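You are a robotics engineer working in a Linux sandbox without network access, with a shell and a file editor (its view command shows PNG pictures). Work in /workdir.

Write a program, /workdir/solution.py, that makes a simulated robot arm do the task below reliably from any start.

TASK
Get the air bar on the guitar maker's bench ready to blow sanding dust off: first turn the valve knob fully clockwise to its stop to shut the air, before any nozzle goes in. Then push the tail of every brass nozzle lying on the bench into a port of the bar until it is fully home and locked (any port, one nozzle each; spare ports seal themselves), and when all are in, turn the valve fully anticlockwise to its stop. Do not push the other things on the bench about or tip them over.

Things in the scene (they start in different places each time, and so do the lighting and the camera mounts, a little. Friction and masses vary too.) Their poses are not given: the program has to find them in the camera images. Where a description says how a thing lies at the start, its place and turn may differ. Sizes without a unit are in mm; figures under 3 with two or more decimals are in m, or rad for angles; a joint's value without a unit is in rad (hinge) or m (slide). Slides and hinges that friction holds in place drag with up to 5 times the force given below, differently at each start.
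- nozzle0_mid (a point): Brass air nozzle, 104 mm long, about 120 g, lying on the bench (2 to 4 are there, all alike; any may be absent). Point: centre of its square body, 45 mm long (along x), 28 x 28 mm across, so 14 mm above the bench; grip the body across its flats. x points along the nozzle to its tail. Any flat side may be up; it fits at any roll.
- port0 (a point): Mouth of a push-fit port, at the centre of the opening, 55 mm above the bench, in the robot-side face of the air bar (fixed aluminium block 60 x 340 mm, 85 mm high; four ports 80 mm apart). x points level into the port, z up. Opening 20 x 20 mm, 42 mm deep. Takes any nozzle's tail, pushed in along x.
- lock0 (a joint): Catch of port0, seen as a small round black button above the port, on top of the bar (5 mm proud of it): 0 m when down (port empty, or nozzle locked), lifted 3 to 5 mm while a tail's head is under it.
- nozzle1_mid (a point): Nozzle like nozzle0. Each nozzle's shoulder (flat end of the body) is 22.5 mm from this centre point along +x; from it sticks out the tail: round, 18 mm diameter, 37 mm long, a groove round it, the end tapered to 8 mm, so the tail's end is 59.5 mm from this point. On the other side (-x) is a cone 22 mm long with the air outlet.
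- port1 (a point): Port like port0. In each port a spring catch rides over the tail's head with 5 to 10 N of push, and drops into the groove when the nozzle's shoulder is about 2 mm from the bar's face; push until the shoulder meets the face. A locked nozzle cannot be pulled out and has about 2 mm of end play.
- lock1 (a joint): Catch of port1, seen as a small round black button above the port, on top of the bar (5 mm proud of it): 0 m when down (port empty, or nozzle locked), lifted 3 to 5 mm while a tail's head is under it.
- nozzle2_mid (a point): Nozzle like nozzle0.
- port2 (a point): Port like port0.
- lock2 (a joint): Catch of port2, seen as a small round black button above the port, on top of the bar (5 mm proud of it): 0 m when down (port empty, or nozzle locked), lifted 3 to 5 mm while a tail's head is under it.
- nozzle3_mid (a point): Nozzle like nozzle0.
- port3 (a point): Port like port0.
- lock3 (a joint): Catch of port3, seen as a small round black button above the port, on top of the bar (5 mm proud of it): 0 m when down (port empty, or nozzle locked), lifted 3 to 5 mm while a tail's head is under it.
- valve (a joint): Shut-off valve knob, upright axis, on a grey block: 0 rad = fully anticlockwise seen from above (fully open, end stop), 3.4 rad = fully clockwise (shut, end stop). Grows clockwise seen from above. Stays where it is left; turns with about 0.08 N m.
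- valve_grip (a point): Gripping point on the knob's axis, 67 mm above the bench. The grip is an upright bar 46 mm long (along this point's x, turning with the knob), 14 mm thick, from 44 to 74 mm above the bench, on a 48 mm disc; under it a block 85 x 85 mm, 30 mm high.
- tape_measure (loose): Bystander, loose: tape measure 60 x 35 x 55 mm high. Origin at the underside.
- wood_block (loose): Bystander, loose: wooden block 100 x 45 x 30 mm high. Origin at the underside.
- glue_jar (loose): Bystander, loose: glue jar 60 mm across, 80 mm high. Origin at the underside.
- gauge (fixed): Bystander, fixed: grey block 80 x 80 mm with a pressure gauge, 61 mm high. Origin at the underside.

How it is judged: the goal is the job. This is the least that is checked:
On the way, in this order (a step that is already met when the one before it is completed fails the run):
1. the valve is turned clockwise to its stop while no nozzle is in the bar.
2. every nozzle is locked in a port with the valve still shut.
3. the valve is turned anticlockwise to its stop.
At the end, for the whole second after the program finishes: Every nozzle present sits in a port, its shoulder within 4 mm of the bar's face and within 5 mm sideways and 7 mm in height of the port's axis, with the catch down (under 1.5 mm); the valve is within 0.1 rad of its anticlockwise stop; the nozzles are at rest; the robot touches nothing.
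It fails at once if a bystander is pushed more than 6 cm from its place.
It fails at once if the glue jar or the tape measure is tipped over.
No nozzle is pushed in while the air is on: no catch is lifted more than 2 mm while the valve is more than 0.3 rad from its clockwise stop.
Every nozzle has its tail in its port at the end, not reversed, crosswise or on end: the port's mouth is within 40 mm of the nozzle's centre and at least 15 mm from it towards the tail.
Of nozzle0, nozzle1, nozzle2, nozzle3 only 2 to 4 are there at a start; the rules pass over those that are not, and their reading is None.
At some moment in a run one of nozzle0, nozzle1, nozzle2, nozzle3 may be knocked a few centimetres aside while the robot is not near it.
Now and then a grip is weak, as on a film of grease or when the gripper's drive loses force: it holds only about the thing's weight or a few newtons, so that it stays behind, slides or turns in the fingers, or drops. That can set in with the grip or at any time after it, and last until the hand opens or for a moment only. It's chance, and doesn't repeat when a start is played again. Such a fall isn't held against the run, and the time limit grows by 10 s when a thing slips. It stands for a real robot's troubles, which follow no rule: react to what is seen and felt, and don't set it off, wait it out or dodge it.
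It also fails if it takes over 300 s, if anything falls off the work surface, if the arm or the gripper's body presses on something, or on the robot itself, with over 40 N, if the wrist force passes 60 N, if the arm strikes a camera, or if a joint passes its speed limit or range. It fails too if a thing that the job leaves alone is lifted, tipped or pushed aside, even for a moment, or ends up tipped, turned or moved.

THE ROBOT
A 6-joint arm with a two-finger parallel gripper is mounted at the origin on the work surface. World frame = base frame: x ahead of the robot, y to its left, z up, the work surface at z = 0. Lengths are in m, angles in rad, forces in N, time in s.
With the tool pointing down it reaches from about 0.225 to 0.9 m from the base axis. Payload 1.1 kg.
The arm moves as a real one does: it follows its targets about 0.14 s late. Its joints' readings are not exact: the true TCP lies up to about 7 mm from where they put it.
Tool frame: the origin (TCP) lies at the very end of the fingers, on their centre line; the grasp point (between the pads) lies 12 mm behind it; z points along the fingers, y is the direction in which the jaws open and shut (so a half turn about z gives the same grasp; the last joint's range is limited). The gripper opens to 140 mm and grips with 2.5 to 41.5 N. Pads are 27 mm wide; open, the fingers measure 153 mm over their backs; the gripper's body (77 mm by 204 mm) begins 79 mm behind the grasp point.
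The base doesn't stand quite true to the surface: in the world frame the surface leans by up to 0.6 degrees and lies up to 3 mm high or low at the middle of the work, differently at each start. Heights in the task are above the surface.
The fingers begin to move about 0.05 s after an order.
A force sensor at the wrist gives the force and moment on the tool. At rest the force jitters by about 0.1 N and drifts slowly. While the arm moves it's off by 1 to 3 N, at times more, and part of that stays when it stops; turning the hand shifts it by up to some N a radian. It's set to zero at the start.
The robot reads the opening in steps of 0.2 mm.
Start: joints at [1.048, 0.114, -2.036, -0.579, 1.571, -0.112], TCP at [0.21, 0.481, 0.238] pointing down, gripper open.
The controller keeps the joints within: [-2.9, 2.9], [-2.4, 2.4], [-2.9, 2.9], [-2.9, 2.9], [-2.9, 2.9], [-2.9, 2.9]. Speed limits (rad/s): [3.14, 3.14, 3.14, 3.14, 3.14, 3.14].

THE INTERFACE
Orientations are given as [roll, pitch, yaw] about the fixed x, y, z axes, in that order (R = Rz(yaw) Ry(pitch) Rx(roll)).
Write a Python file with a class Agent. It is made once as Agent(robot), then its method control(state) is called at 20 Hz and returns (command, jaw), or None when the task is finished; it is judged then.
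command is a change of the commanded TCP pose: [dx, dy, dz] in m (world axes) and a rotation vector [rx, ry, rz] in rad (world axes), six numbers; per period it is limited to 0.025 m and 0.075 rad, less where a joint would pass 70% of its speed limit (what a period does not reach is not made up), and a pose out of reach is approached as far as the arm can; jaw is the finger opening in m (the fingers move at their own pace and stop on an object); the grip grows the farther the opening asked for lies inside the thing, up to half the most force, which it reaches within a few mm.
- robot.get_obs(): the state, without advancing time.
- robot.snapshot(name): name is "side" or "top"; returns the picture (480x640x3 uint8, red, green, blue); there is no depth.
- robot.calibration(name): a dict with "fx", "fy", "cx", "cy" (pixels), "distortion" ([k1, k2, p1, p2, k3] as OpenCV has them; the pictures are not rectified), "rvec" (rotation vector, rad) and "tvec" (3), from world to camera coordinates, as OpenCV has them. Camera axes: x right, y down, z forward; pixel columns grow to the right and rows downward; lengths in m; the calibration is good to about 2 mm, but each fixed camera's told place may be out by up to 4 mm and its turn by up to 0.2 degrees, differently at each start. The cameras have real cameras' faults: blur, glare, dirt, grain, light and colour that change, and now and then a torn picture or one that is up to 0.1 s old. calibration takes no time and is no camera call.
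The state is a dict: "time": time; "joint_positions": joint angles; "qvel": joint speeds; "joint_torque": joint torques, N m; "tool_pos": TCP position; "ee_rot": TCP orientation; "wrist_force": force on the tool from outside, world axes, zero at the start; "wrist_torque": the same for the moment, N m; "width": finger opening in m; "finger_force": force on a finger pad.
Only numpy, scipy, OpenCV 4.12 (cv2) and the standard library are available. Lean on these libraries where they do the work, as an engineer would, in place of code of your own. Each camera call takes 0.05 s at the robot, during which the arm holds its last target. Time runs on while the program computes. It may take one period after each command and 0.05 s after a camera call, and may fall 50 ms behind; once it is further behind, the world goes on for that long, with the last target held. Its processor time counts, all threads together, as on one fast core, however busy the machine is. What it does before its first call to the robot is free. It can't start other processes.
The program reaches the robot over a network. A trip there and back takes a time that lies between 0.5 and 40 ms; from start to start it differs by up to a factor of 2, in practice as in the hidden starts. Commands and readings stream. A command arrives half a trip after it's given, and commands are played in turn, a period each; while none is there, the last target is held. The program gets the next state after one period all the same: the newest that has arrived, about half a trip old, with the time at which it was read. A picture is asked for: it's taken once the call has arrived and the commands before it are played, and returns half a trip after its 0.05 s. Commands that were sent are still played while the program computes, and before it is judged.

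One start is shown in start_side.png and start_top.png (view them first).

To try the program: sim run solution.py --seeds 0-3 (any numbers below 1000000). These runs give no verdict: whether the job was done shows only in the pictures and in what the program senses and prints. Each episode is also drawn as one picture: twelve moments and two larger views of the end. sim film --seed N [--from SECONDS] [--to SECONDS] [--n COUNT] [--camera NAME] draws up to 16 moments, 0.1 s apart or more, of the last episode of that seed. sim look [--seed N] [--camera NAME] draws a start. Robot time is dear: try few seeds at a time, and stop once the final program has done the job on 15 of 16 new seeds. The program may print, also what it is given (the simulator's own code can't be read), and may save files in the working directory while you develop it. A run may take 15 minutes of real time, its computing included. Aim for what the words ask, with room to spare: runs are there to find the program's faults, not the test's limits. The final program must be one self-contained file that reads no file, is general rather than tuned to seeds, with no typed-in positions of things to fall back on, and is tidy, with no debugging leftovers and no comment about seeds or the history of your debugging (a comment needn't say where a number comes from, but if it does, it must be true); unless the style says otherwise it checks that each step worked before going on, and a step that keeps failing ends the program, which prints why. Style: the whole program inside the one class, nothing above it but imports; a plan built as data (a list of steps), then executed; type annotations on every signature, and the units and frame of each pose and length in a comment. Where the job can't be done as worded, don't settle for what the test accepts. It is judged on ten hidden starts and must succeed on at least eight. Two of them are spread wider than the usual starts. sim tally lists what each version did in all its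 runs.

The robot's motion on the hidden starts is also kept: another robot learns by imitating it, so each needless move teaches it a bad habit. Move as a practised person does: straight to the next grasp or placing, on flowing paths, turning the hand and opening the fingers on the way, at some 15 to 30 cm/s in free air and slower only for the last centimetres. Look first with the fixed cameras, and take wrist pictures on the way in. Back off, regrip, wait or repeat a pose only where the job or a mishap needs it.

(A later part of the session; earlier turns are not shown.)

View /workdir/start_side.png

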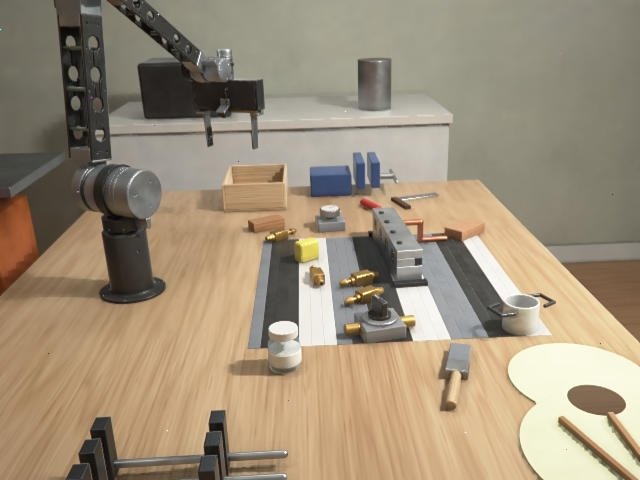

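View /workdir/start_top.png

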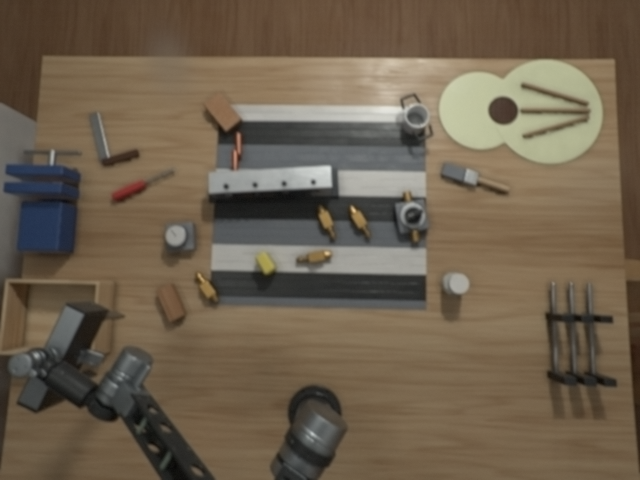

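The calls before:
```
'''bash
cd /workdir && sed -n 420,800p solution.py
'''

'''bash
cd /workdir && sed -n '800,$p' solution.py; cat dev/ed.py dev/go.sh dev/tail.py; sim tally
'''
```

```text
        finally:
            self.jaw = grip.opening
        yield from self._set_jaw(grip.opening)
        nozzle.pos, nozzle.side_look, self.bumps = nozzle.pos + move, None, []
        self.loose.append(nozzle)

    def _grip(self, nozzle: Thing) -> Motion:
        """Closes the fingers on a lying nozzle's flats, anew if the grip is weak or wedged askew."""
        grip = nozzle.grip
        sense, wedge = np.copysign(1.0, self._wrap(grip.yaw - nozzle.yaw)), np.inf
        for _ in range(4):
            yield from self._set_jaw(0.0)
            excess = self.state["width"] - self.BODY_WIDTH
            if abs(excess) < 0.0008 and self.state["finger_force"] > self.FIRM_GRIP:
                grip.seat_height = self.state["tool_pos"][2] + self.PORT_HEIGHT - self.AXIS_HEIGHT
                grip.lead = float((self._to_arm(nozzle.pos) - grip.spot) @ self._axes(grip.yaw)[0])
                return
            if 0.0008 <= excess < 0.012:
                # Turning the wedged nozzle by its skew leaves it square to the fingers
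                sense, wedge = sense if excess < wedge else -sense, excess
                yield from self._swivel(self.yaw + sense * min(excess / 0.018, 0.3))
            yield from self._set_jaw(grip.opening)
            yield from self._swivel(grip.yaw)
            if not -0.0008 < excess < 0.012:
                break
        raise RuntimeError("the fingers got no firm grip on the nozzle's flats")

    def _carry(self, nozzle: Thing, port: int) -> Motion:
        """Grips the nozzle and brings its tail up to a port."""
        grip, bench = nozzle.grip, self.target
        tilt = self.TILT if self._crowding(port) else 0.0
        for _ in range(3):
            yield from self._grip(nozzle)
            spot = self._seat(port, grip.seat_height, grip.lead + self.slid)
            spot -= (self.TAIL + self.STANDOFF) * self._axes(self.bar.yaw)[0]
            if (yield from self._travel(spot, self.bar.yaw, held=self.BODY_WIDTH, tilt=tilt)):
                yield from self._wait(1)
                return
            print(f"{self.state['time']:.1f} s: the grip weakened on lifting; gripping anew")
            self.jaw, self.target = grip.opening, self.state["tool_pos"] + [0, 0, 0.01]
            yield from self._glide([bench], grip.yaw, land=True)
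            yield from self._wait(3)
        raise RuntimeError("the grip keeps weakening")

    def _check_hold(self, nozzle: Thing) -> None:
        """Looks from the side at how the nozzle sits in the hand; a doubt gets a second look."""
        for _ in range(2):
            backwards, pitch, slid = self._look_at_hand(nozzle)
            if not backwards and abs(pitch) < 0.1 and -0.012 < slid < 0.016:
                nozzle.grip.lead += slid
                self.slid = slid
                return
        if not backwards:
            raise RuntimeError("the nozzle sits askew in the fingers")
        nozzle.pos = nozzle.pos + (slid - self.slid) * self._axes(nozzle.yaw)[0]
        nozzle.yaw, nozzle.side_look = nozzle.yaw + np.pi, None
        self.loose.append(nozzle)
        raise RuntimeError("the nozzle is the wrong way round")

    def _put_back(self, nozzle: Thing) -> Motion:
        """Lays a nozzle that is still in the hand where it was taken from."""
        if self.state["width"] > self.BODY_WIDTH - 0.004 and self.jaw == 0.0:
            try:
                yield from self._travel(nozzle.grip.spot + [0, 0, 0.002], nozzle.grip.yaw, held=self.BODY_WIDTH)
            except RuntimeError as mishap:
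                print(f"Laying the nozzle down: {mishap}")
        self.lost_near = None if any(n is nozzle for n in self.loose) else self.target
        yield from self._set_jaw(nozzle.grip.opening)

    def _plug(self, port: int, height: float, lead: float) -> Motion:
        """Pushes the held nozzle into a port until its shoulder meets the face, and lets go.

        `height` is the TCP's height (arm frame) that puts the nozzle on the port's axis, `lead`
        the distance from the TCP forward to the nozzle's centre.
        """
        axes = self._axes(self.bar.yaw)
        seat = self._seat(port, height, lead)
        force0 = self.state["wrist_force"].copy()
        # Offsets (mm across and up) at which to seek the mouth if the tail meets the face
        for across, up in ((0, 0), (7, 0), (-7, 0), (0, 7), (0, -7), (7, 7), (-7, 7), (7, -7),
                           (-7, -7), (14, 0), (-14, 0)):
            if across or up:
                along = (self.state["tool_pos"] - seat) @ axes[0] - 0.004
                clear = self.target + (along - (self.target - seat) @ axes[0]) * axes[0]
                yield from self._glide([clear, seat + [along, across / 1e3, up / 1e3] @ axes], self.yaw)
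            gap = yield from self._push(seat, force0)
            if gap < self.TAIL - 0.008:
                break
        else:
            yield from self._glide([self.target - 0.012 * axes[0]], self.yaw)
            raise RuntimeError("the tail did not find the port")
        felt = axes @ (self.state["tool_pos"] - seat)
        self.filled.add(port)
        self.lost_near = None
        yield from self._let_go()
        fingers_clear = self.SHOULDER + lead + gap > self.PAD_HALF
        if -0.006 < gap < 0.007 and fingers_clear:
            self.port_trim += felt * [0.5, 0.8, 0.5]
        else:
            print(f"{self.state['time']:.1f} s: the shoulder was not felt to meet the face; gripping anew")
            yield from self._push_home(port, gap if gap > 0.006 else self.CATCH_GAP)

    def _push_home(self, port: int, gap: float) -> Motion:
        """Takes a new grip on a nozzle that stands about `gap` out of its port and pushes it in."""
        along = self._axes(self.bar.yaw)[0]
        seat = self._seat(port, self.PICK_HEIGHT + self.PORT_HEIGHT - self.AXIS_HEIGHT, self.GRIP_BACK)
        start = seat - (gap + self.GRIP_BACK) * along
        if np.linalg.norm(self.target - start) > 0.05:
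            yield from self._travel(start, self.bar.yaw, 0.05)
        self.filled.discard(port)
        self.lost_near = self._port(port)
        for _ in range(3):
            yield from self._glide([self.target + ((start - self.target) @ along) * along], self.yaw)
            yield from self._wait(3)
            force0 = self.state["wrist_force"].copy()
            yield from self._set_jaw(0.0)
            gap = yield from self._push(seat, force0)
            yield from self._let_go()
            if gap > -0.006:
                self.filled.add(port)
                self.lost_near = None
                return
        raise RuntimeError("the fingers keep sliding along the nozzle")

    def _push(self, seat: np.ndarray, force0: np.ndarray) -> Motion:
        """Pushes along the port's axis, yielding sideways, until the hand stalls or overshoots.

        `seat` is the TCP position (arm frame) with the nozzle home. Returns how far short of it
        the hand is, which is negative if the fingers slid along the nozzle.
        """
        along = self._axes(self.bar.yaw)[0]
        stalled, gaps = 0, []
        while True:
            if self.state["width"] < self.BODY_WIDTH - 0.004:
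                yield from self._let_go()
                raise RuntimeError("the nozzle left the fingers")
            force = self.state["wrist_force"] - force0
            thrust = -force @ along
            gap = float((seat - self.state["tool_pos"]) @ along)
            gaps.append(gap)
            to_catch = (seat - self.target) @ along - self.CATCH_GAP
            self.tilt = min(self.tilt, self.TILT * max(to_catch, 0.0) / 0.014)  # level by the catch
            limit = 9.0 if gap > self.TAIL - 0.008 else 20.0  # N, at the mouth and inside
            still = len(gaps) > 3 and gaps[-4] - gap < 0.0005
            stalled = stalled + 1 if still and thrust > 0.8 * limit else 0
            if stalled >= (2 if abs(gap) < 0.006 else 6) or gap < -0.008 or len(gaps) > 240:
                return gap
            speed = 0.026 * np.clip(1.0 - thrust / limit, -0.5, 1.0)
            self.target = self.target + speed * self.PERIOD * along + self._give(force + thrust * along)
            yield

    def _let_go(self) -> Motion:
        """Takes the thrust off and opens the fingers."""
        self.target = np.array(self.state["tool_pos"])
        yield from self._wait(1)
        yield from self._set_jaw(0.048)

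    def _search(self) -> Motion:
        """Moves the arm out of the top camera's way and finds the nozzles again."""
        near = self.target if self.lost_near is None else self.lost_near
        bearing = np.arctan2(near[1], near[0])
        side = -np.sign(bearing) if abs(bearing) > 0.35 else np.sign(bearing)
        for radius, swing in ((np.hypot(*near[:2]) - 0.06, bearing + 0.6 * side), (0.3, side)):
            spot = np.array([radius * np.cos(swing), radius * np.sin(swing), self.TRAVEL_HEIGHT + 0.02])
            yaw = self._bearing(spot) + np.clip(self.yaw - self._bearing(spot), -2.6, 2.6)
            yield from self._glide([self._above(self.target), spot], yaw)
            yield from self._wait(4)
            proud = self._inspect_ports()
            self._refind_nozzles()
            if len(self.loose) + len(self.filled) >= self.count:
                break
        if not self.loose and len(self.filled) < self.count:
            raise RuntimeError("a nozzle is nowhere to be seen")
        self.lost_near = None
        for port, gap in proud.items():
            yield from self._push_home(port, gap)

    def _middle(self, nozzle: Thing) -> np.ndarray:
        """The point half way between a nozzle's tips (scene frame)."""
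        return nozzle.pos + (self.SHOULDER + self.TAIL - self.LENGTH / 2) * self._axes(nozzle.yaw)[0]

    def _port(self, port: int) -> np.ndarray:
        """Centre of a port's mouth (scene frame)."""
        return self.bar.pos + [0, self.PORT_SPREAD[port], self.PORT_HEIGHT] @ self._axes(self.bar.yaw)

    def _seat(self, port: int, height: float, lead: float) -> np.ndarray:
        """TCP position (arm frame) at which the held nozzle is home in a port."""
        offset = self.port_trim + [-self.SHOULDER - lead, 0, height - self.PORT_HEIGHT]
        return self._to_arm(self._port(port)) + offset @ self._axes(self.bar.yaw)

    # ------------------------------------------------------------------ motion

    def _travel(self, spot: np.ndarray, yaw: float, opening: float | None = None,
                watch: Thing | None = None, held: float = 0.0, tilt: float = 0.0) -> Motion:
        """One arch up, across and down to `spot` (arm frame), feeling for bumps.

        The hand takes `opening` and `tilt` on the way. `watch` is a nozzle that must still be
        in its place when the hand comes down, and `held` the width of what is in the fingers.
        Returns False, at once, if the grip weakens before that has left the bench.
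        """
        force0 = self.state["wrist_force"].copy()
        risen = False
        for _ in self._glide([self._above(self.target), self._above(spot), spot], yaw, land=True):
            if self.state["width"] < held - 0.005:
                raise RuntimeError("the nozzle slipped out of the fingers")
            if held and self.state["finger_force"] < self.FIRM_GRIP and self.state["tool_pos"][2] < 0.015 and not risen:
                return False
            if self.target[2] > self.TRAVEL_HEIGHT - 0.03:
                self.jaw, self.tilt, risen = opening or self.jaw, tilt, True
            descending = risen and np.linalg.norm((spot - self.target)[:2]) < 0.02
            force = self.state["wrist_force"] - force0
            if np.linalg.norm(force) > 18.0 or descending and force[2] > 8.0:
                self.target = self.state["tool_pos"] + [0, 0, 0.002]
                if not descending or self.target[2] > spot[2] + 0.011:
                    self.target = self.target + [0, 0, 0.008]
                    yield
                    raise RuntimeError("the hand met something on its way")
                break
            if not descending:
                force0 += 0.05 * force  # follows the sensor's drift
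            yield
            if watch is not None and descending:
                if self._moved(watch) and self._moved(watch):
                    raise RuntimeError("the nozzle has been moved")
                watch = None
        yield from self._wait(2)
        return True

    def _glide(self, corners: Sequence[np.ndarray], yaw: float, land: bool = False) -> Motion:
        """Moves through `corners` (arm frame), rounding them; `land` slows the last centimetres."""
        points = [self.target]
        for corner in corners:
            if np.linalg.norm(corner - points[-1]) > 0.001:
                points.append(np.array(corner))
        if len(points) == 1:
            points.append(corners[-1] + [0, 0, 1e-4])
        u = np.linspace(0, 1, 20)[:, None]
        curve = [points[0][None]]
        for before, corner, after in zip(points, points[1:], points[2:]):
            ends = [corner + (end - corner) * min(0.49, 0.05 / np.linalg.norm(end - corner))
                    for end in (before, after)]
            curve.append((1 - u) ** 2 * ends[0] + 2 * u * (1 - u) * corner + u ** 2 * ends[1])
        curve = np.vstack(curve + [points[-1]])
        marks = np.r_[0, np.cumsum(np.linalg.norm(np.diff(curve, axis=0), axis=1))]
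        way, step = np.linspace(0, marks[-1], 200, retstep=True)
        path = np.column_stack([np.interp(way, marks, axis) for axis in curve.T])

        # The hand turns while it is high up, or all the way if it never is
        high = way[path[:, 2] > self.TRAVEL_HEIGHT - 0.025]
        first, last = (high[0], high[-1]) if len(high) > 10 else (0.0, way[-1])
        turning = np.clip(np.minimum(way - first, last - way) / (0.15 * (last - first)), 0, 1)
        yaws = self.yaw + (yaw - self.yaw) * np.cumsum(turning) / turning.sum()
        bearings = self._bearing(path.T)
        yaws = np.clip(yaws, bearings - self.WRIST_RANGE - 0.02, bearings + self.WRIST_RANGE + 0.02)

        bend = np.linalg.norm(np.gradient(np.gradient(path, step, axis=0), step, axis=0), axis=1)
        speed = np.minimum(self.SPEED, np.sqrt(1.5 * self.ACCELERATION / (bend + 1e-6)))
        for angles, rate in ((yaws, self.TURN_RATE), (bearings - yaws, self.WRIST_RATE)):
            speed = np.minimum(speed, rate / (np.abs(np.gradient(angles, step)) + 1e-6))
        if land:
            speed = np.minimum(speed, 0.03 + 2.4 * (way[-1] - way))
        speed[[0, -1]] = 0.0
        reachable = speed ** 2 + 2 * self.ACCELERATION * np.abs(way[:, None] - way)
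        speed = np.sqrt(reachable.min(axis=1))
        times = np.r_[0, np.cumsum(2 * step / (speed[1:] + speed[:-1]))]
        for time in np.linspace(0, times[-1], int(times[-1] / self.PERIOD) + 2)[1:]:
            self.target = np.array([np.interp(time, times, axis) for axis in path.T])
            self.yaw = float(np.interp(time, times, yaws))
            yield

    def _swivel(self, yaw: float) -> Motion:
        """Turns the hand on the spot."""
        if abs(yaw - self.yaw) > 0.001:
            periods = int(1.6 * abs(yaw - self.yaw) / (self.TURN_RATE * self.PERIOD)) + 2
            ease = (1 - np.cos(np.linspace(0, np.pi, periods + 1)[1:])) / 2
            for self.yaw in self.yaw + (yaw - self.yaw) * ease:
                yield
            yield from self._wait(3)

    def _set_jaw(self, opening: float) -> Motion:
        """Orders an opening and waits until the fingers have it or have stopped on something."""
        self.jaw = opening
        for count in range(20):
            width = self.state["width"]
            if abs(width - opening) < 0.004:
                return
            yield
            if count > 2 and abs(self.state["width"] - width) < 0.0005:
                return

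    def _wait(self, periods: int) -> Motion:
        for _ in range(periods):
            yield

    def _above(self, spot: np.ndarray) -> np.ndarray:
        return np.array([spot[0], spot[1], max(spot[2], self.TRAVEL_HEIGHT)])

    def _bearing(self, spot: np.ndarray) -> np.ndarray:
        """The first joint's angle with the TCP at `spot`; the last joint's is this less the yaw."""
        return np.arctan2(spot[1], spot[0]) - np.arcsin(self.ARM_OFFSET / np.hypot(spot[0], spot[1]))

    def _felt_yaw(self) -> float:
        """The hand's measured yaw, in the same turn as the wanted one."""
        return self.yaw + self._wrap(self.state["ee_rot"][2] - self.yaw)

    @staticmethod
    def _give(force: np.ndarray) -> np.ndarray:
        """The step (m, world axes) by which the hand yields in one period to a force on it."""
        return np.clip(6e-5 * (force - np.clip(force, -0.8, 0.8)), -6e-4, 6e-4)

    # ------------------------------------------------------------------ geometry

    @staticmethod
    def _wrap(angle: float, period: float = 2 * np.pi) -> float:
        return (angle + period / 2) % period - period / 2

    @staticmethod
    def _axes(yaw: float, pitch: float = 0.0) -> np.ndarray:
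        """A thing's x, y and z axes in the world, as rows."""
        return Rotation.from_euler("yz", [pitch, yaw]).as_matrix().T

    def _to_arm(self, pos: np.ndarray) -> np.ndarray:
        """A point of the scene frame in the arm frame."""
        x, y, _ = pos
        return pos + self.swing * np.array([-y, x, 0]) + self.stretch * np.array([x, y, 0]) / np.hypot(x, y)

    def _distance(self, points: np.ndarray, centre: np.ndarray, yaw: float, half: tuple) -> float:
        """Least distance in plan from `points` to a rectangle; negative inside it."""
        beyond = np.abs((np.atleast_2d(points) - centre) @ self._axes(yaw).T)[:, :2] - half
        outside = np.linalg.norm(np.maximum(beyond, 0), axis=1)
        return float(np.min(outside + np.minimum(beyond.max(axis=1), 0)))

    # ------------------------------------------------------------------ finding things

    def _find_bar(self, views: Views) -> Thing:
        """The middle of the foot of the bar's face, and the ports' yaw, from the row of buttons."""
        light = self._plan_view(np.log(views["top"][..., 1] + 20), self.BUTTON_HEIGHT)
        spots = cv2.morphologyEx(cv2.GaussianBlur(light, (0, 0), 0.8), cv2.MORPH_BLACKHAT, np.ones((7, 7)))
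        spots = cv2.GaussianBlur(spots, (0, 0), 1.0)
        best, cells = 0.0, None
        for yaw in np.arange(-0.8, 0.8, 0.02):
            steps = np.outer(self.PORT_SPREAD, [-np.sin(yaw), np.cos(yaw)]) / self.CELL
            steps = steps.round().astype(int)
            row = np.min([np.roll(spots, -step, (0, 1)) for step in steps], axis=0)
            if row.max() > best:
                best, cells = row.max(), np.unravel_index(row.argmax(), row.shape) + steps
        if best < 0.08:
            raise RuntimeError("the air bar is not to be seen")
        buttons = np.array([self._cell_pos(np.array([i, j]) - 2 + self._peak(spots[i - 2:i + 3, j - 2:j + 3]))
                            for i, j in cells])
        across = self.PORT_SPREAD @ buttons
        yaw = float(np.arctan2(-across[0], across[1]))
        pos = buttons.mean(axis=0) - self.BUTTON_SETBACK * self._axes(yaw)[0]
        _, self.side_offset, _ = self._match("side", views["side"], "buttons", pos, [yaw], 7)
        return SimpleNamespace(pos=pos, yaw=yaw)

    def _find_valve(self, views: Views) -> Thing:
        """The valve's axis, its block's yaw and the knob's angle from the open stop.

        `spot` is the TCP position (arm frame) at which to grip the knob; `felt` tells whether
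        it has been confirmed by touch.
        """
        radius = np.hypot(*np.mgrid[-12:13, -12:13]) * self.CELL
        ring = cv2.GaussianBlur(np.float32((radius > 0.024) - 0.3 * (radius > 0.036)), (0, 0), 1.0)
        plan = self._plan_view(views["top"][..., 1].copy(), 0.04)
        likeness = np.pad(cv2.matchTemplate(plan, ring, cv2.TM_CCOEFF_NORMED), 12)
        fits = []
        for _, cell in self._maxima(likeness, 4, 15):
            pos = self._cell_pos(cell)
            score, offset, yaw = self._match("top", views["top"], "valve", pos, np.arange(-9, 10) * np.pi / 18, 4)
            pos = self._displace(pos + [0, 0, 0.035], offset) * [1, 1, 0]
            score += self._match("side", views["side"], "valve", pos, [yaw], 6)[0]
            score += self._match("side", views["side"], "knob", pos, np.arange(4) * np.pi / 4, 6)[0]
            fits.append((score, pos, yaw))
        score, pos, yaw = fits[int(np.argmax([fit[0] for fit in fits]))]
        if score < 0.9:
            raise RuntimeError("the valve is not to be seen")
        yaws = np.linspace(0, 2 * np.pi, 36, endpoint=False)
        turns = [self._axes(a) for a in yaws]
        scores = sum(self._scores(camera, views[camera], "knob", pos, turns, reach).max(axis=(1, 2))
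                     for camera, reach in (("top", 1), ("side", 6)))
```

```text
                     for camera, reach in (("top", 1), ("side", 6)))
        # The air is on at the start, which settles the half turn that the knob's outline leaves open
        angle = (yaw - yaws[scores.argmax()] + 0.2) % np.pi - 0.2
        return SimpleNamespace(pos=pos, yaw=yaw, angle=angle, felt=False,
                               spot=self._to_arm(pos) + [0, 0, self.KNOB_HEIGHT])

    def _find_tape(self, top: np.ndarray) -> Thing | None:
        """The tape measure: of the strong yellow patches, the one that is least orange."""
        patches = [pos for strength, pos, _ in self._yellow_patches(top) if strength > 0.18]
        colours = [cv2.getRectSubPix(top, (3, 3), tuple(self._project("top", pos))).mean(axis=(0, 1))
                   for pos in patches]
        if not patches:
            return None
        pos = patches[int(np.argmax([(g - b) / (r - b + 10) for r, g, b in colours]))]
        pos = self._displace(pos, np.zeros(2), 0.04) * [1, 1, 0]
        score, offset, yaw = self._match("top", top, "tape", pos, np.arange(-1, 13) * np.pi / 12, 5)
        if score < 0.5:
            return None
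        return SimpleNamespace(pos=self._displace(pos, offset), yaw=yaw, half=(0.03, 0.0175))

    def _find_jar_and_gauge(self, top: np.ndarray) -> list[Thing]:
        """The glue jar and the gauge, both of which have a round white top."""
        radius = np.hypot(*np.mgrid[-12:13, -12:13]) * self.CELL
        disc = cv2.GaussianBlur(np.float32(radius < 0.026), (0, 0), 1.0)
        plan = self._plan_view(top[..., 2].copy(), 0.07)
        likeness = np.pad(cv2.matchTemplate(plan, disc, cv2.TM_CCOEFF_NORMED), 12)
        return [SimpleNamespace(pos=self._cell_pos(cell), yaw=0.0, half=(0.03, 0.03))
                for score, cell in self._maxima(likeness, 2, 15) if score > 0.8]

    def _find_nozzles(self, views: Views, known: list[Thing]) -> list[Thing]:
        """Nozzles that lie on the bench, other than the `known` ones.

        Whatever is accounted for is greyed out, which parts things that touch.
        """
        along = self._axes(self.bar.yaw)[0]
        things = [("valve", self.valve.pos, self.valve.yaw)] + [("nozzle", n.pos, n.yaw) for n in known]
        things += [("nozzle", self._port(port) - 0.025 * along, self.bar.yaw) for port in self.filled]
        if self.tape is not None:
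            things.append(("tape", self.tape.pos, self.tape.yaw))
        top = self._grey_out(views["top"], things)
        rest = self._grey_out(top, things, 3)
        found, tried = [], []
        while len(tried) < 8:
            patches = [(pos, yaw) for _, pos, yaw in self._yellow_patches(rest)
                       if (pos - self.bar.pos) @ along < 0 and not self._under_arm(pos)
                       and all(np.linalg.norm(pos - other) > 0.015 for other in tried)]
            if not patches:
                break
            tried.append(patches[0][0])
            nozzle = self._fit_nozzle(top, views["side"], *patches[0])
            if nozzle.score < 0.6:
                yaws = np.linspace(0, 2 * np.pi, 24, endpoint=False)
                _, offset, yaw = self._match("top", rest, "nozzle", tried[-1], yaws, 12)
                nozzle = self._fit_nozzle(rest, views["side"], self._displace(tried[-1], offset), yaw)
            if nozzle.score > self.NOZZLE_SCORE - 0.06 and self._brassy(rest, nozzle.pos):
                found.append(nozzle)
                rest = self._grey_out(rest, [("nozzle", nozzle.pos, nozzle.yaw)], 3)
        for index in 2 * list(range(len(found))):
            nozzle = found[index]
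            near = [("nozzle", n.pos, n.yaw) for n in found if 0 < np.linalg.norm(n.pos - nozzle.pos) < 0.09]
            if near:
                found[index] = self._fit_nozzle(self._grey_out(top, near), views["side"], nozzle.pos, nozzle.yaw)
        return [nozzle for nozzle in found if nozzle.score > self.NOZZLE_SCORE]

    def _fit_nozzle(self, top: np.ndarray, side: np.ndarray, pos: np.ndarray, yaw: float) -> Thing:
        """The nozzle near `pos` (scene frame) whose axis is near `yaw`, whichever way round it lies."""
        fits = []
        for way in (yaw, yaw + np.pi):
            score, offset, turn = self._match("top", top, "nozzle", pos, way + np.linspace(-0.24, 0.24, 5), 7)
            centre = self._displace(pos, offset)
            vote = self._match("top", top, "ends", centre, [turn], 2)[0]
            vote += 0.3 * self._match("side", side, "ends", centre, [turn], 6)[0]
            fits.append((vote, score, centre, turn))
        _, score, centre, turn = fits[int(fits[1][0] > fits[0][0])]
        nozzle = SimpleNamespace(pos=centre, yaw=turn, score=score)
        nozzle.side_look = self._side_look(side, nozzle)
        return nozzle

    def _brassy(self, top: np.ndarray, pos: np.ndarray) -> bool:
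        """Whether the top picture is yellow at `pos` (scene frame)."""
        return self._yellowness(cv2.getRectSubPix(top, (5, 5), tuple(self._project("top", pos)))).mean() > 0.08

    def _grey_out(self, top: np.ndarray, things: list[tuple[str, np.ndarray, float]],
                  margin: int = 0) -> np.ndarray:
        """The top picture without the yellow of `things`, given as (model, scene position, yaw).

        `margin` (pixels) also takes out the colour that the blur spreads round them.
        """
        top = top.copy()
        for name, pos, yaw in things:
            corner = np.clip(np.round(self._project("top", pos)) - 40, 0, [560, 400]).astype(int)
            drawing = self._draw("top", self.models[name], pos, self._axes(yaw), corner, np.array([80, 80]))
            mask = cv2.dilate(self._yellowness(drawing), np.ones((2 * margin + 1,) * 2)) > 0.1
            window = top[corner[1]:corner[1] + 80, corner[0]:corner[0] + 80]
            window[mask] = window[mask] @ np.float32([[0.3], [0.55], [0.15]])
        return top

    def _glance(self) -> None:
        """A look over the bench; the nozzles are found anew if one has left its place or appeared."""
        views = {name: self._picture(name) for name in self.cameras}
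        changed = False
        for nozzle in self.loose:
            if not self._under_arm(nozzle.pos):
                score, offset, _ = self._match("top", views["top"], "nozzle", nozzle.pos, [nozzle.yaw], 3)
                changed |= score < nozzle.score - 0.08 or np.linalg.norm(offset) > 1.0
        if changed or self._find_nozzles(views, self.loose):
            before = self.loose
            self._refind_nozzles()
            if len(self.loose) < len(before):
                self.lost_near = np.mean([nozzle.pos for nozzle in before], axis=0)

    def _refind_nozzles(self) -> None:
        """Finds the tape measure and the nozzles anew, keeping those that the arm may be hiding."""
        views = {name: self._picture(name) for name in self.cameras}
        if self.tape is not None and not self._under_arm(self.tape.pos):
            yaws = self.tape.yaw + np.linspace(-0.2, 0.2, 3)
            score, offset, yaw = self._match("top", views["top"], "tape", self.tape.pos, yaws, 6)
            if score > 0.6 and np.linalg.norm(offset) > 1.0:
                self.tape.pos, self.tape.yaw = self._displace(self.tape.pos, offset), yaw
        hidden = [nozzle for nozzle in self.loose if self._under_arm(nozzle.pos)]
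        found = self._find_nozzles(views, hidden)
        while hidden and found and len(hidden + found + [*self.filled]) > self.count:
            ways = [min(np.linalg.norm(old.pos - new.pos) for new in found) for old in hidden]
            if min(ways) > 0.1:
                break
            hidden.pop(int(np.argmin(ways)))  # it was knocked out into view
        # One more than were counted at the start has to be seen very plainly
        found = [found[index] for index in np.argsort([-nozzle.score for nozzle in found])]
        expected = self.count - len(self.filled) - len(hidden)
        found = [nozzle for rank, nozzle in enumerate(found) if rank < expected or nozzle.score > 0.66]
        self.loose = (hidden + found)[:len(self.PORT_SPREAD) - len(self.filled)]

    def _under_arm(self, pos: np.ndarray, margin: float = 42.0) -> bool:
        """Whether the hand or the forearm may come within `margin` pixels of `pos` in the top picture."""
        tcp = self.state["tool_pos"]
        hand = tcp + [0, 0, 0.13] + np.outer(np.linspace(-0.09, 0.09, 7), self._axes(self.yaw)[1])
        arm = np.linspace(tcp + [0, 0, 0.22], tcp * [0.3, 0.3, 0] + [0, 0, 0.45], 15)
        pixels = self._project("top", np.vstack([hand, arm])) - self._project("top", pos)
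        return bool(np.linalg.norm(pixels, axis=1).min() < margin)

    def _side_look(self, side: np.ndarray, nozzle: Thing) -> np.ndarray:
        """The yellowness of the side picture's pixels that lie within a nozzle's outline."""
        size = np.array([71, 51])
        corner = np.round(self._project("side", nozzle.pos)) - size // 2
        drawing = self._draw("side", self.models["nozzle"], nozzle.pos, self._axes(nozzle.yaw), corner, size)
        window = cv2.getRectSubPix(side, tuple(size), tuple(corner + size // 2 + self.side_offset))
        return self._yellowness(cv2.GaussianBlur(window, (0, 0), 0.8))[self._yellowness(drawing) > 0.25]

    def _moved(self, nozzle: Thing) -> bool:
        """Whether the side camera no longer sees brass where it saw this nozzle."""
        if nozzle.side_look is None:
            return False
        before, now = nozzle.side_look, self._side_look(self._picture("side"), nozzle)
        brass = before > max(0.6 * np.percentile(before, 75), 0.15)
        return bool(np.mean(brass & (now < 0.5 * before)) > 0.05)

    def _look_at_hand(self, nozzle: Thing) -> tuple[bool, float, float]:
        """How the held nozzle sits: (reversed, pitch in rad, m that it is ahead of where expected)."""
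        side = self._picture("side")
        along = self._axes(self.yaw)[0]
        tcp = self.state["tool_pos"]
        pos = tcp - (self._to_arm(tcp) - tcp) + nozzle.grip.lead * along
        pos[2] += self.PORT_HEIGHT - nozzle.grip.seat_height
        pitches = np.linspace(-0.45, 0.45, 7)
        turns = [self._axes(self.yaw, self.tilt + pitch) for pitch in pitches]
        turns.append(self._axes(self.yaw + np.pi, -self.tilt))
        scores = self._scores("side", side, "held", pos, turns, 12)
        forward, backward, level = scores[:-1].max(), scores[-1].max(), scores[3].max()
        if max(forward, backward) < 0.4:
            return False, 0.0, self.slid
        backwards = backward > forward + 0.05
        index, _, column = self._peak(scores[-1:] if backwards else scores[:-1])
        pitch = float(np.interp(index, range(7), pitches)) if forward > level + 0.06 else 0.0
        pixels_per_m = (self._project("side", pos + 0.01 * along) - self._project("side", pos))[0] / 0.01
        return backwards, pitch, (column - 12 - self.side_offset[0]) / pixels_per_m

    def _inspect_ports(self) -> dict[int, float]:
        """Notes which ports hold a nozzle; returns the shoulder-to-face gaps (m) of those not home."""
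        top = self._picture("top", 2)
        axes = self._axes(self.bar.yaw)
        proud = {}
        for port in range(len(self.PORT_SPREAD)):
            pos = self._port(port) - (self.SHOULDER + 0.012) * axes[0]
            if self._under_arm(pos, 30.0):
                continue
            score, offset, _ = self._match("top", top, "plugged", pos, [self.bar.yaw], 7)
            error = axes @ (self._displace(pos, offset) - pos)
            gap = 0.012 - error[0]
            if score > 0.57 and abs(error[1]) < 0.006 and gap < 0.027:
                self.filled.add(port)
                if gap > 0.005:  # a locked nozzle droops on its end play and shows about 3 mm
                    proud[port] = gap
            elif not self._brassy(top, pos):
                self.filled.discard(port)
        return proud

    def _yellow_patches(self, top: np.ndarray) -> list[tuple[float, np.ndarray, float]]:
        """Yellow patches of a nozzle's size: (strength, position in the scene frame, yaw of the axis)."""
        yellow = self._plan_view(self._yellowness(cv2.GaussianBlur(top, (0, 0), 0.8)), self.AXIS_HEIGHT)
        yellow = cv2.resize(yellow, None, fx=0.5, fy=0.5, interpolation=cv2.INTER_AREA)
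        ground = cv2.morphologyEx(yellow, cv2.MORPH_OPEN, np.ones((13, 13)))
        wood = cv2.dilate(ground, np.ones((35, 35)))  # how yellow the bench is round about
        if self.wood is None:
            self.wood = wood
        wood = np.maximum(wood, self.wood)
        x, y = np.mgrid[-11:12, -11:12] * 2 * self.CELL
        yaws = np.linspace(0, np.pi, 12, endpoint=False)
        replies = []
        for yaw in yaws:
            u, v = x * np.cos(yaw) + y * np.sin(yaw), y * np.cos(yaw) - x * np.sin(yaw)
            core = np.exp(-(u / 0.045) ** 4 - (v / 0.014) ** 2)
            surround = np.exp(-(u / 0.062) ** 4 - (v / 0.032) ** 4)
            kernel = core - surround * core.sum() / surround.sum()
            replies.append(cv2.filter2D(yellow - ground, -1, np.float32(kernel / np.sum(kernel ** 2))))
        replies = np.array(replies)
        patches = []
        for strength, (i, j) in self._maxima(replies.max(axis=0), 20, 7):
            if strength > 0.12 and yellow[i, j] > wood[i, j] + 0.04:
                pos = self._cell_pos(2 * np.array([i, j]) + 0.5) + [0, 0, self.AXIS_HEIGHT]
                patches.append((strength, pos, yaws[replies[:, i, j].argmax()]))
        return patches

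    # ------------------------------------------------------------------ template matching

    def _build_models(self) -> dict[str, SimpleNamespace]:
        """Rough likenesses of the things (sizes here in mm, each in the thing's own frame).

        `weights` say how much edges, yellowness, plain yellow faces and brightness count in a match;
        `gains` how much brightness and yellowness count in an edge. `ground` is the grey behind.
        """
        brass, dull, bright = (150, 125, 50), (105, 85, 30), (220, 185, 80)
        cone = [(self._lathe(((-44.5, 5), (-22.5, 10)), 0), bright)]
        body = self._cuboid((-22, 22), (-13.4, 13.4), (-13.4, 13.4), dull, brass)
        tail = [[(self._lathe(profile, 0), bright)] for profile in (
            ((22.5, 8.4), (30, 8.4)), ((30, 5), (42, 5)), ((42, 7.4), (44, 8.4), (49, 8.4), (59, 3.4)))]
        fingers = [self._cuboid((-15.5, 11.5), y, (-8, 40), (90,) * 3, (90,) * 3)
                   for y in ((-20.5, -14), (14, 20.5))]
        disc = [(self._lathe(((35, 24), (44, 24)), 2), (48,) * 3)]
        block = self._cuboid((-42.5, 42.5), (-42.5, 42.5), (0, 30), (110,) * 3, (130,) * 3)
        plate = [(self._lathe(((30, 35), (34, 35)), 2), (175,) * 3)]
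        pipes = [[(self._lathe(((42 * end, 11), (70 * end, 11)), 0) + [0, 0, 0.015], brass)] for end in (-1, 1)]
        grip = self._cuboid((-23, 23), (-7, 7), (44, 74), (35,) * 3, (55,) * 3)
        pointer = self._cuboid((3, 21), (-1.5, 1.5), (74, 74), (220,) * 3, (220,) * 3)
< truncated lines 244-249 >
..., *tail], 200, (1, 0.9, 2, 0)),
            "held": ([cone, body, *tail, *fingers], 200, (1, 1.5, 0, 0)),
            "plugged": ([cone, body], 200, (1, 0.8, 1.5, 0)),
            "tape": ([tape], 100, (1, 1, 1, 0)),
            "valve": ([*pipes, block + plate + disc], 100, (1, 0.5, 0, 0.5)),
            "knob": ([disc + grip + pointer], 160, (1, 0, 0, 0.7)),
            "buttons": (buttons, 120, (1, 0, 0, 0.5)),
        }
        models = {name: SimpleNamespace(parts=parts, ground=ground, gains=(1.0, 1.5),
                                        weights=np.array(weights) / sum(weights))
                  for name, (parts, ground, weights) in table.items()}
        models["ends"].gains = (0.65, 2.6)  # mostly by colour, so that a shadow does not pass for a tail
        return models

    @staticmethod
    def _cuboid(x: tuple, y: tuple, z: tuple, side: tuple, top: tuple) -> list[tuple[np.ndarray, tuple]]:
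        """A box spanning the given ranges (mm), as its corners (m) with a colour, and its top face."""
        corners = np.array([[a, b, c] for c in z for a in x for b in y]) / 1e3
        return [(corners, side), (corners[4:], top)]

    @staticmethod
    def _lathe(profile: tuple, axis: int) -> np.ndarray:
        """Points (m) on a turned solid, from (place on the axis, radius) pairs in mm."""
        turn = np.linspace(0, 2 * np.pi, 20, endpoint=False)
        rings = [np.c_[np.full(20, at), radius * np.cos(turn), radius * np.sin(turn)] for at, radius in profile]
        return np.roll(np.vstack(rings), axis, axis=1) / 1e3

    def _match(self, camera: str, image: np.ndarray, name: str, pos: np.ndarray,
               yaws: Sequence[float], reach: int) -> tuple[float, np.ndarray, float]:
        """Best (score, offset in pixels, yaw) of a model near `pos` (scene frame)."""
        scores = self._scores(camera, image, name, pos, [self._axes(yaw) for yaw in yaws], reach)
        index, row, column = self._peak(scores)
        yaw = float(np.interp(index, range(len(yaws)), yaws))
        return float(scores.max()), np.array([column, row]) - reach, yaw

    def _scores(self, camera: str, image: np.ndarray, name: str, pos: np.ndarray,
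                turns: Sequence[np.ndarray], reach: int) -> np.ndarray:
        """Likeness (0 to 1) of picture and model for each turn and each offset up to `reach` pixels."""
        model = self.models[name]
        points = np.vstack([solid for part in model.parts for solid, _ in part])
        pixels = self._project(camera, np.vstack([points @ axes for axes in turns]) + pos)
        corner = np.floor(pixels.min(axis=0)).astype(int) - 5
        size = np.ceil(pixels.max(axis=0)).astype(int) + 6 - corner
        window = cv2.getRectSubPix(image, tuple(size + 2 * reach), tuple(corner + (size - 1) / 2))
        edges, yellow, plain, light = self._features(window, model.gains, True)
        scores = []
        for axes in turns:
            drawing = self._draw(camera, model, pos, axes, corner, size)
            own_edges, own_yellow, own_plain, own_light = self._features(drawing, model.gains, False)
            faces = np.float32(own_yellow > 0.2) * own_plain ** 2
            pairs = ((edges, own_edges / np.sum(own_edges ** 2), cv2.TM_CCORR),
                     (yellow, own_yellow, cv2.TM_CCOEFF_NORMED),
                     (plain, faces / (faces.sum() + 1e-6), cv2.TM_CCORR),
                     (light, own_light, cv2.TM_CCOEFF_NORMED))
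            scores.append(sum(weight * cv2.matchTemplate(*pair)
                              for weight, pair in zip(model.weights, pairs) if weight))
        return np.array(scores)

    def _draw(self, camera: str, model: SimpleNamespace, pos: np.ndarray, axes: np.ndarray,
              corner: np.ndarray, size: np.ndarray) -> np.ndarray:
        """Paints a model, far parts first, into the window of the picture at `corner` (pixels)."""
        canvas = np.full((3 * size[1], 3 * size[0], 3), model.ground, np.uint8)
        eye = self.cameras[camera].eye
        depths = [np.linalg.norm(part[0][0].mean(axis=0) @ axes + pos - eye) for part in model.parts]
        for index in np.argsort(depths)[::-1]:
            for solid, colour in model.parts[index]:
                pixels = 3 * (self._project(camera, solid @ axes + pos) - corner) + 1
                cv2.fillConvexPoly(canvas, cv2.convexHull(np.int32(np.round(16 * pixels))), colour, shift=4)
        drawing = cv2.resize(canvas, tuple(size), interpolation=cv2.INTER_AREA)
        return cv2.GaussianBlur(np.float32(drawing), (0, 0), 0.8)

    def _features(self, image: np.ndarray, gains: tuple, level: bool) -> tuple[np.ndarray, ...]:
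        """Edge directions, yellowness, plainness and brightness; `level` removes the wood's yellow."""
        image = cv2.GaussianBlur(image, (0, 0), 0.5)
        light = image @ np.float32([0.3, 0.55, 0.15])
        yellow = self._yellowness(image)
        if level:
            ground = cv2.morphologyEx(yellow, cv2.MORPH_OPEN, np.ones((27, 27)))
            yellow = (yellow - ground) / np.maximum(1 - 2 * ground, 0.4)
        floor = 0.045 ** 2  # squared slope that counts as half an edge
        edges, power = 0.0, floor
        for channel in (gains[0] * np.log(light + 30), gains[1] * yellow):
            dx, dy = cv2.Sobel(channel, -1, 1, 0, scale=1 / 8), cv2.Sobel(channel, -1, 0, 1, scale=1 / 8)
            edges = edges + np.dstack([dx * dx - dy * dy, 2 * dx * dy])
            power = power + dx * dx + dy * dy
        return edges / power[..., None], yellow, floor / power, light

    @staticmethod
    def _yellowness(image: np.ndarray) -> np.ndarray:
        red, green, blue = cv2.split(image)
        return np.maximum(np.minimum(red, green) - blue, 0) / (np.maximum(red, green) + 20)

    @staticmethod
    def _peak(values: np.ndarray) -> np.ndarray:
        """Index of the greatest value, refined by a parabola along each axis."""
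        index = np.array(np.unravel_index(values.argmax(), values.shape))
        refined = index.astype(float)
        for axis, step in enumerate(np.eye(values.ndim, dtype=int)):
            if 0 < index[axis] < values.shape[axis] - 1:
                low, mid, high = (values[tuple(index + k * step)] for k in (-1, 0, 1))
                refined[axis] += 0.5 * (low - high) / min(low - 2 * mid + high, -1e-9)
        return refined

    @staticmethod
    def _maxima(values: np.ndarray, count: int, spacing: int) -> list[tuple[float, np.ndarray]]:
        """The greatest values with their (row, column), at least `spacing` cells apart."""
        values, found = values.copy(), []
        for _ in range(count):
            _, value, _, place = cv2.minMaxLoc(values)
            found.append((value, np.array(place[::-1])))
            cv2.circle(values, place, spacing, -1, cv2.FILLED)
        return found

    # ------------------------------------------------------------------ cameras

    @staticmethod
    def _camera(calibration: dict) -> SimpleNamespace:
        """A camera's parameters; `eye` is its place (m, world frame)."""
        c = calibration
        rotation = cv2.Rodrigues(np.array(c["rvec"], float))[0]
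        matrix = np.array([[c["fx"], 0, c["cx"]], [0, c["fy"], c["cy"]], [0, 0, 1]])
        return SimpleNamespace(rotation=rotation, eye=-rotation.T @ c["tvec"], matrix=matrix,
                               rvec=np.array(c["rvec"], float), tvec=np.array(c["tvec"], float),
                               distortion=np.array(c["distortion"], float))

    def _picture(self, camera: str, frames: int = 1) -> np.ndarray:
        """The median of some frames, scaled so that the middle of the work area is mid grey."""
        shots = [np.float32(self.robot.snapshot(camera)) for _ in range(frames)]
        image = shots[0] if frames == 1 else np.median(shots, axis=0)
        middle = np.mean(self.AREA, axis=1)
        grid = np.mgrid[-0.16:0.16:0.015, -0.25:0.25:0.015, 0:1].reshape(3, -1).T + [*middle, 0]
        columns, rows = np.round(self._project(camera, grid)).astype(int).T
        samples = image[rows, columns] + 1
        tint = np.median(samples / samples.mean(axis=1, keepdims=True), axis=0)
        return cv2.transform(image, np.diag(110 / (tint * samples.mean())))

    def _project(self, camera: str, points: np.ndarray) -> np.ndarray:
        """Pixels (column, row) of points in the scene frame."""
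        c = self.cameras[camera]
        pixels, _ = cv2.projectPoints(np.reshape(points, (-1, 3)), c.rvec, c.tvec, c.matrix, c.distortion)
        return pixels.reshape(*np.shape(points)[:-1], 2)

    def _displace(self, pos: np.ndarray, offset: np.ndarray, height: float | None = None) -> np.ndarray:
        """The point at `height` (default: that of `pos`) that the top camera sees `offset` pixels from `pos`."""
        c = self.cameras["top"]
        pixel = (self._project("top", pos) + offset).reshape(1, 1, 2)
        ray = np.append(cv2.undistortPoints(pixel, c.matrix, c.distortion), 1.0) @ c.rotation
        return c.eye + ray * ((pos[2] if height is None else height) - c.eye[2]) / ray[2]

    def _plan_view(self, channel: np.ndarray, height: float) -> np.ndarray:
        """A top picture resampled on the level plane at `height`: rows along x, columns along y."""
        if height not in self.plan_maps:
            x, y = np.meshgrid(*[np.arange(low, high, self.CELL) for low, high in self.AREA], indexing="ij")
            self.plan_maps[height] = np.float32(self._project("top", np.dstack([x, y, np.full_like(x, height)])))
        return cv2.remap(channel, self.plan_maps[height], None, cv2.INTER_LINEAR, borderMode=cv2.BORDER_REPLICATE)

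    def _cell_pos(self, cell: np.ndarray) -> np.ndarray:
        """The point on the bench (scene frame) under a cell of the plan view."""
        return np.append(np.array(self.AREA)[:, 0] + self.CELL * cell, 0.0)
s=open('/workdir/solution.py').read()
def rep(a,b):
    global s
    assert s.count(a)==1,(a,s.count(a)); s=s.replace(a,b)
def fn(name,new):
    """replace a whole method"""
    global s
    import re
    i=s.index('    def '+name+'(');m=re.search(r'\n\n    (def |@|# ---)',s[i:]);j=i+m.start() if m else len(s)
    s=s[:i]+new.strip('\n')+s[j:]
def save(): open('/workdir/solution.py','w').write(s)
cd /workdir; cat solution.py dev/tail.py > dev/dbg.py; sim run dev/dbg.py --seeds $1

_A=Agent
import pickle,os
class Agent(_A):
    def __init__(s,robot):
        s.L=[];s.P=[];s.notes=[]
        class R:
            def calibration(_,c): return robot.calibration(c)
            def get_obs(_): return robot.get_obs()
            def snapshot(_,c):
                im=robot.snapshot(c);s.P.append((s.state,c,im));return im
        super().__init__(R())
    def note(s,*a): print('%.1f'%s.state['time'],*a)
    def control(s,st):
        try: r=super().control(st)
        except Exception:
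            s.dump();raise
        g=s.run;n=[]
        while g is not None and hasattr(g,'gi_code'): n.append(g.gi_code.co_name);g=g.gi_yieldfrom
        s.L.append(dict(st,cmd=s.target.copy(),cyaw=s.yaw,tag='/'.join(n[2:]),jaw=s.jaw))
        if r is None: s.dump()
        return r
    def dump(s):
        n=len(os.listdir('/workdir/logs'));print('log',n)
        pickle.dump(dict(L=s.L,P=[(a,b,cv2.imencode('.png',c,[cv2.IMWRITE_PNG_COMPRESSION,1])[1]) for a,b,c in s.P[:70]],cal={c:s.robot.calibration(c) for c in('top','side')},bar=vars(s.bar)),open(f'/workdir/logs/{n}.pkl','wb'))
    def _make_plan(s):
        s.note('bar',s.bar.pos.round(3),round(s.bar.yaw,2),'valve',s.valve.pos.round(3),'%.2f %.2f'%(s.valve.yaw,s.valve.angle),[(n.pos[:2].round(3).tolist(),round(n.yaw,2),round(n.score,2)) for n in s.loose]);return super()._make_plan()
    def _twist(s,g):
        r=yield from super()._twist(g);s.note('twist',r,'angle %.2f'%s.valve.angle,'swing %.4f stretch %.1f'%(s.swing,s.stretch*1e3));return r
    def _look_at_hand(s,n):
        r=super()._look_at_hand(n);s.note('hand',r[0],'%.2f %.1f lead %.1f'%(r[1],r[2]*1e3,n.grip.lead*1e3),'tilt',s.tilt);return r
    def _push(s,seat,f):
        r=yield from super()._push(seat,f);s.note('push',(s._axes(s.bar.yaw)@(s.state['tool_pos']-seat)*1e3).round(1),'trim',(s.port_trim*1e3).round(1),'F',(s.state['wrist_force']-f).round(1));return r
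    def _match(s,c,im,name,pos,y,reach):
        r=super()._match(c,im,name,pos,y,reach)
        if name=='plugged' and r[0]>.5:
            e=s._axes(s.bar.yaw)@(s._displace(pos,r[1])-pos);print('   plugged %.2f gap %.1f lat %.1f'%(r[0],12-e[0]*1e3,e[1]*1e3),end=';')
        return r
    def _moved(s,n):
        if n.side_look is None: return False
        pic=s._picture;k=[]
        def p(*a): k.append(pic(*a));return k[0]
        s._picture=p;r=super()._moved(n);s._picture=pic
        b,now=n.side_look,s._side_look(k[0],n);v=np.mean((b>max(.6*np.percentile(b,75),.15))&(now<.5*b));v>.005 and s.note('moved %.3f'%v);return r
    def _grip(s,n):
        yield from super()._grip(n);s.note('picked',n.pos[:2].round(3),'skew %.2f z %.1f open %.0f'%(s._wrap(s.yaw-n.yaw),s.state['tool_pos'][2]*1e3,n.grip.opening*1e3))
    def _pull_clear(s,n):
        s.note('pull clear',n.pos.round(3));yield from super()._pull_clear(n);s.note('to',n.pos.round(3))
    def _swivel(s,y):
        if abs(y-s.yaw)>.001: s.note('swivel %.2f width %.1f'%(y-s.yaw,s.state['width']*1e3))
        yield from super()._swivel(y)
    def _refind_nozzles(s):
        super()._refind_nozzles();s.note('refind',[(n.pos[:2].round(3).tolist(),round(n.yaw,2),round(n.score,2)) for n in s.loose])
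    def _scores(s,c,im,name,*a):
        r=super()._scores(c,im,name,*a)
        if name=='held': print('   held %.2f/%.2f/%.2f row %.1f'%(r[3].max(),r[:-1].max(),r[-1].max(),s._peak(r[3])[0]-12-s.side_offset[1]),end=' ')
        return r
version 1, dev/cap.py: 36 runs, on seeds 0-35; peak wrist force 0 N, highest fall 0 mm, largest shift of a thing to be left alone 0 mm
version 2, dev/probe.py: 1 runs, on seeds 10; peak wrist force 34 N, highest fall 0 mm, largest shift of a thing to be left alone 0 mm
version 3, dev/dbg.py: 1 runs, on seeds 10; peak wrist force 26 N, highest fall 0 mm, largest shift of a thing to be left alone 0 mm
version 4, dev/dbg.py: 4 runs, on seeds 12-15; peak wrist force 32 N, highest fall 0 mm, largest shift of a thing to be left alone 0 mm
version 5, dev/dbg.py: 4 runs, on seeds 12-15; peak wrist force 40 N, highest fall 1 mm, largest shift of a thing to be left alone 0 mm
version 6, dev/dbg.py: 4 runs, on seeds 9,11-12,14; peak wrist force 40 N, highest fall 3 mm, largest shift of a thing to be left alone 0 mm
version 7, dev/dbg.py: 4 runs, on seeds 9,12,14,17; peak wrist force 40 N, highest fall 0 mm, largest shift of a thing to be left alone 0 mm
version 8, dev/dbg2.py: 1 runs, on seeds 13; peak wrist force 28 N, highest fall 76 mm, largest shift of a thing to be left alone 0 mm
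version 9, dev/dbg.py: 3 runs, on seeds 0,3,17; peak wrist force 27 N, highest fall 1 mm, largest shift of a thing to be left alone 0 mm
The program as it stands hasn't run.
```

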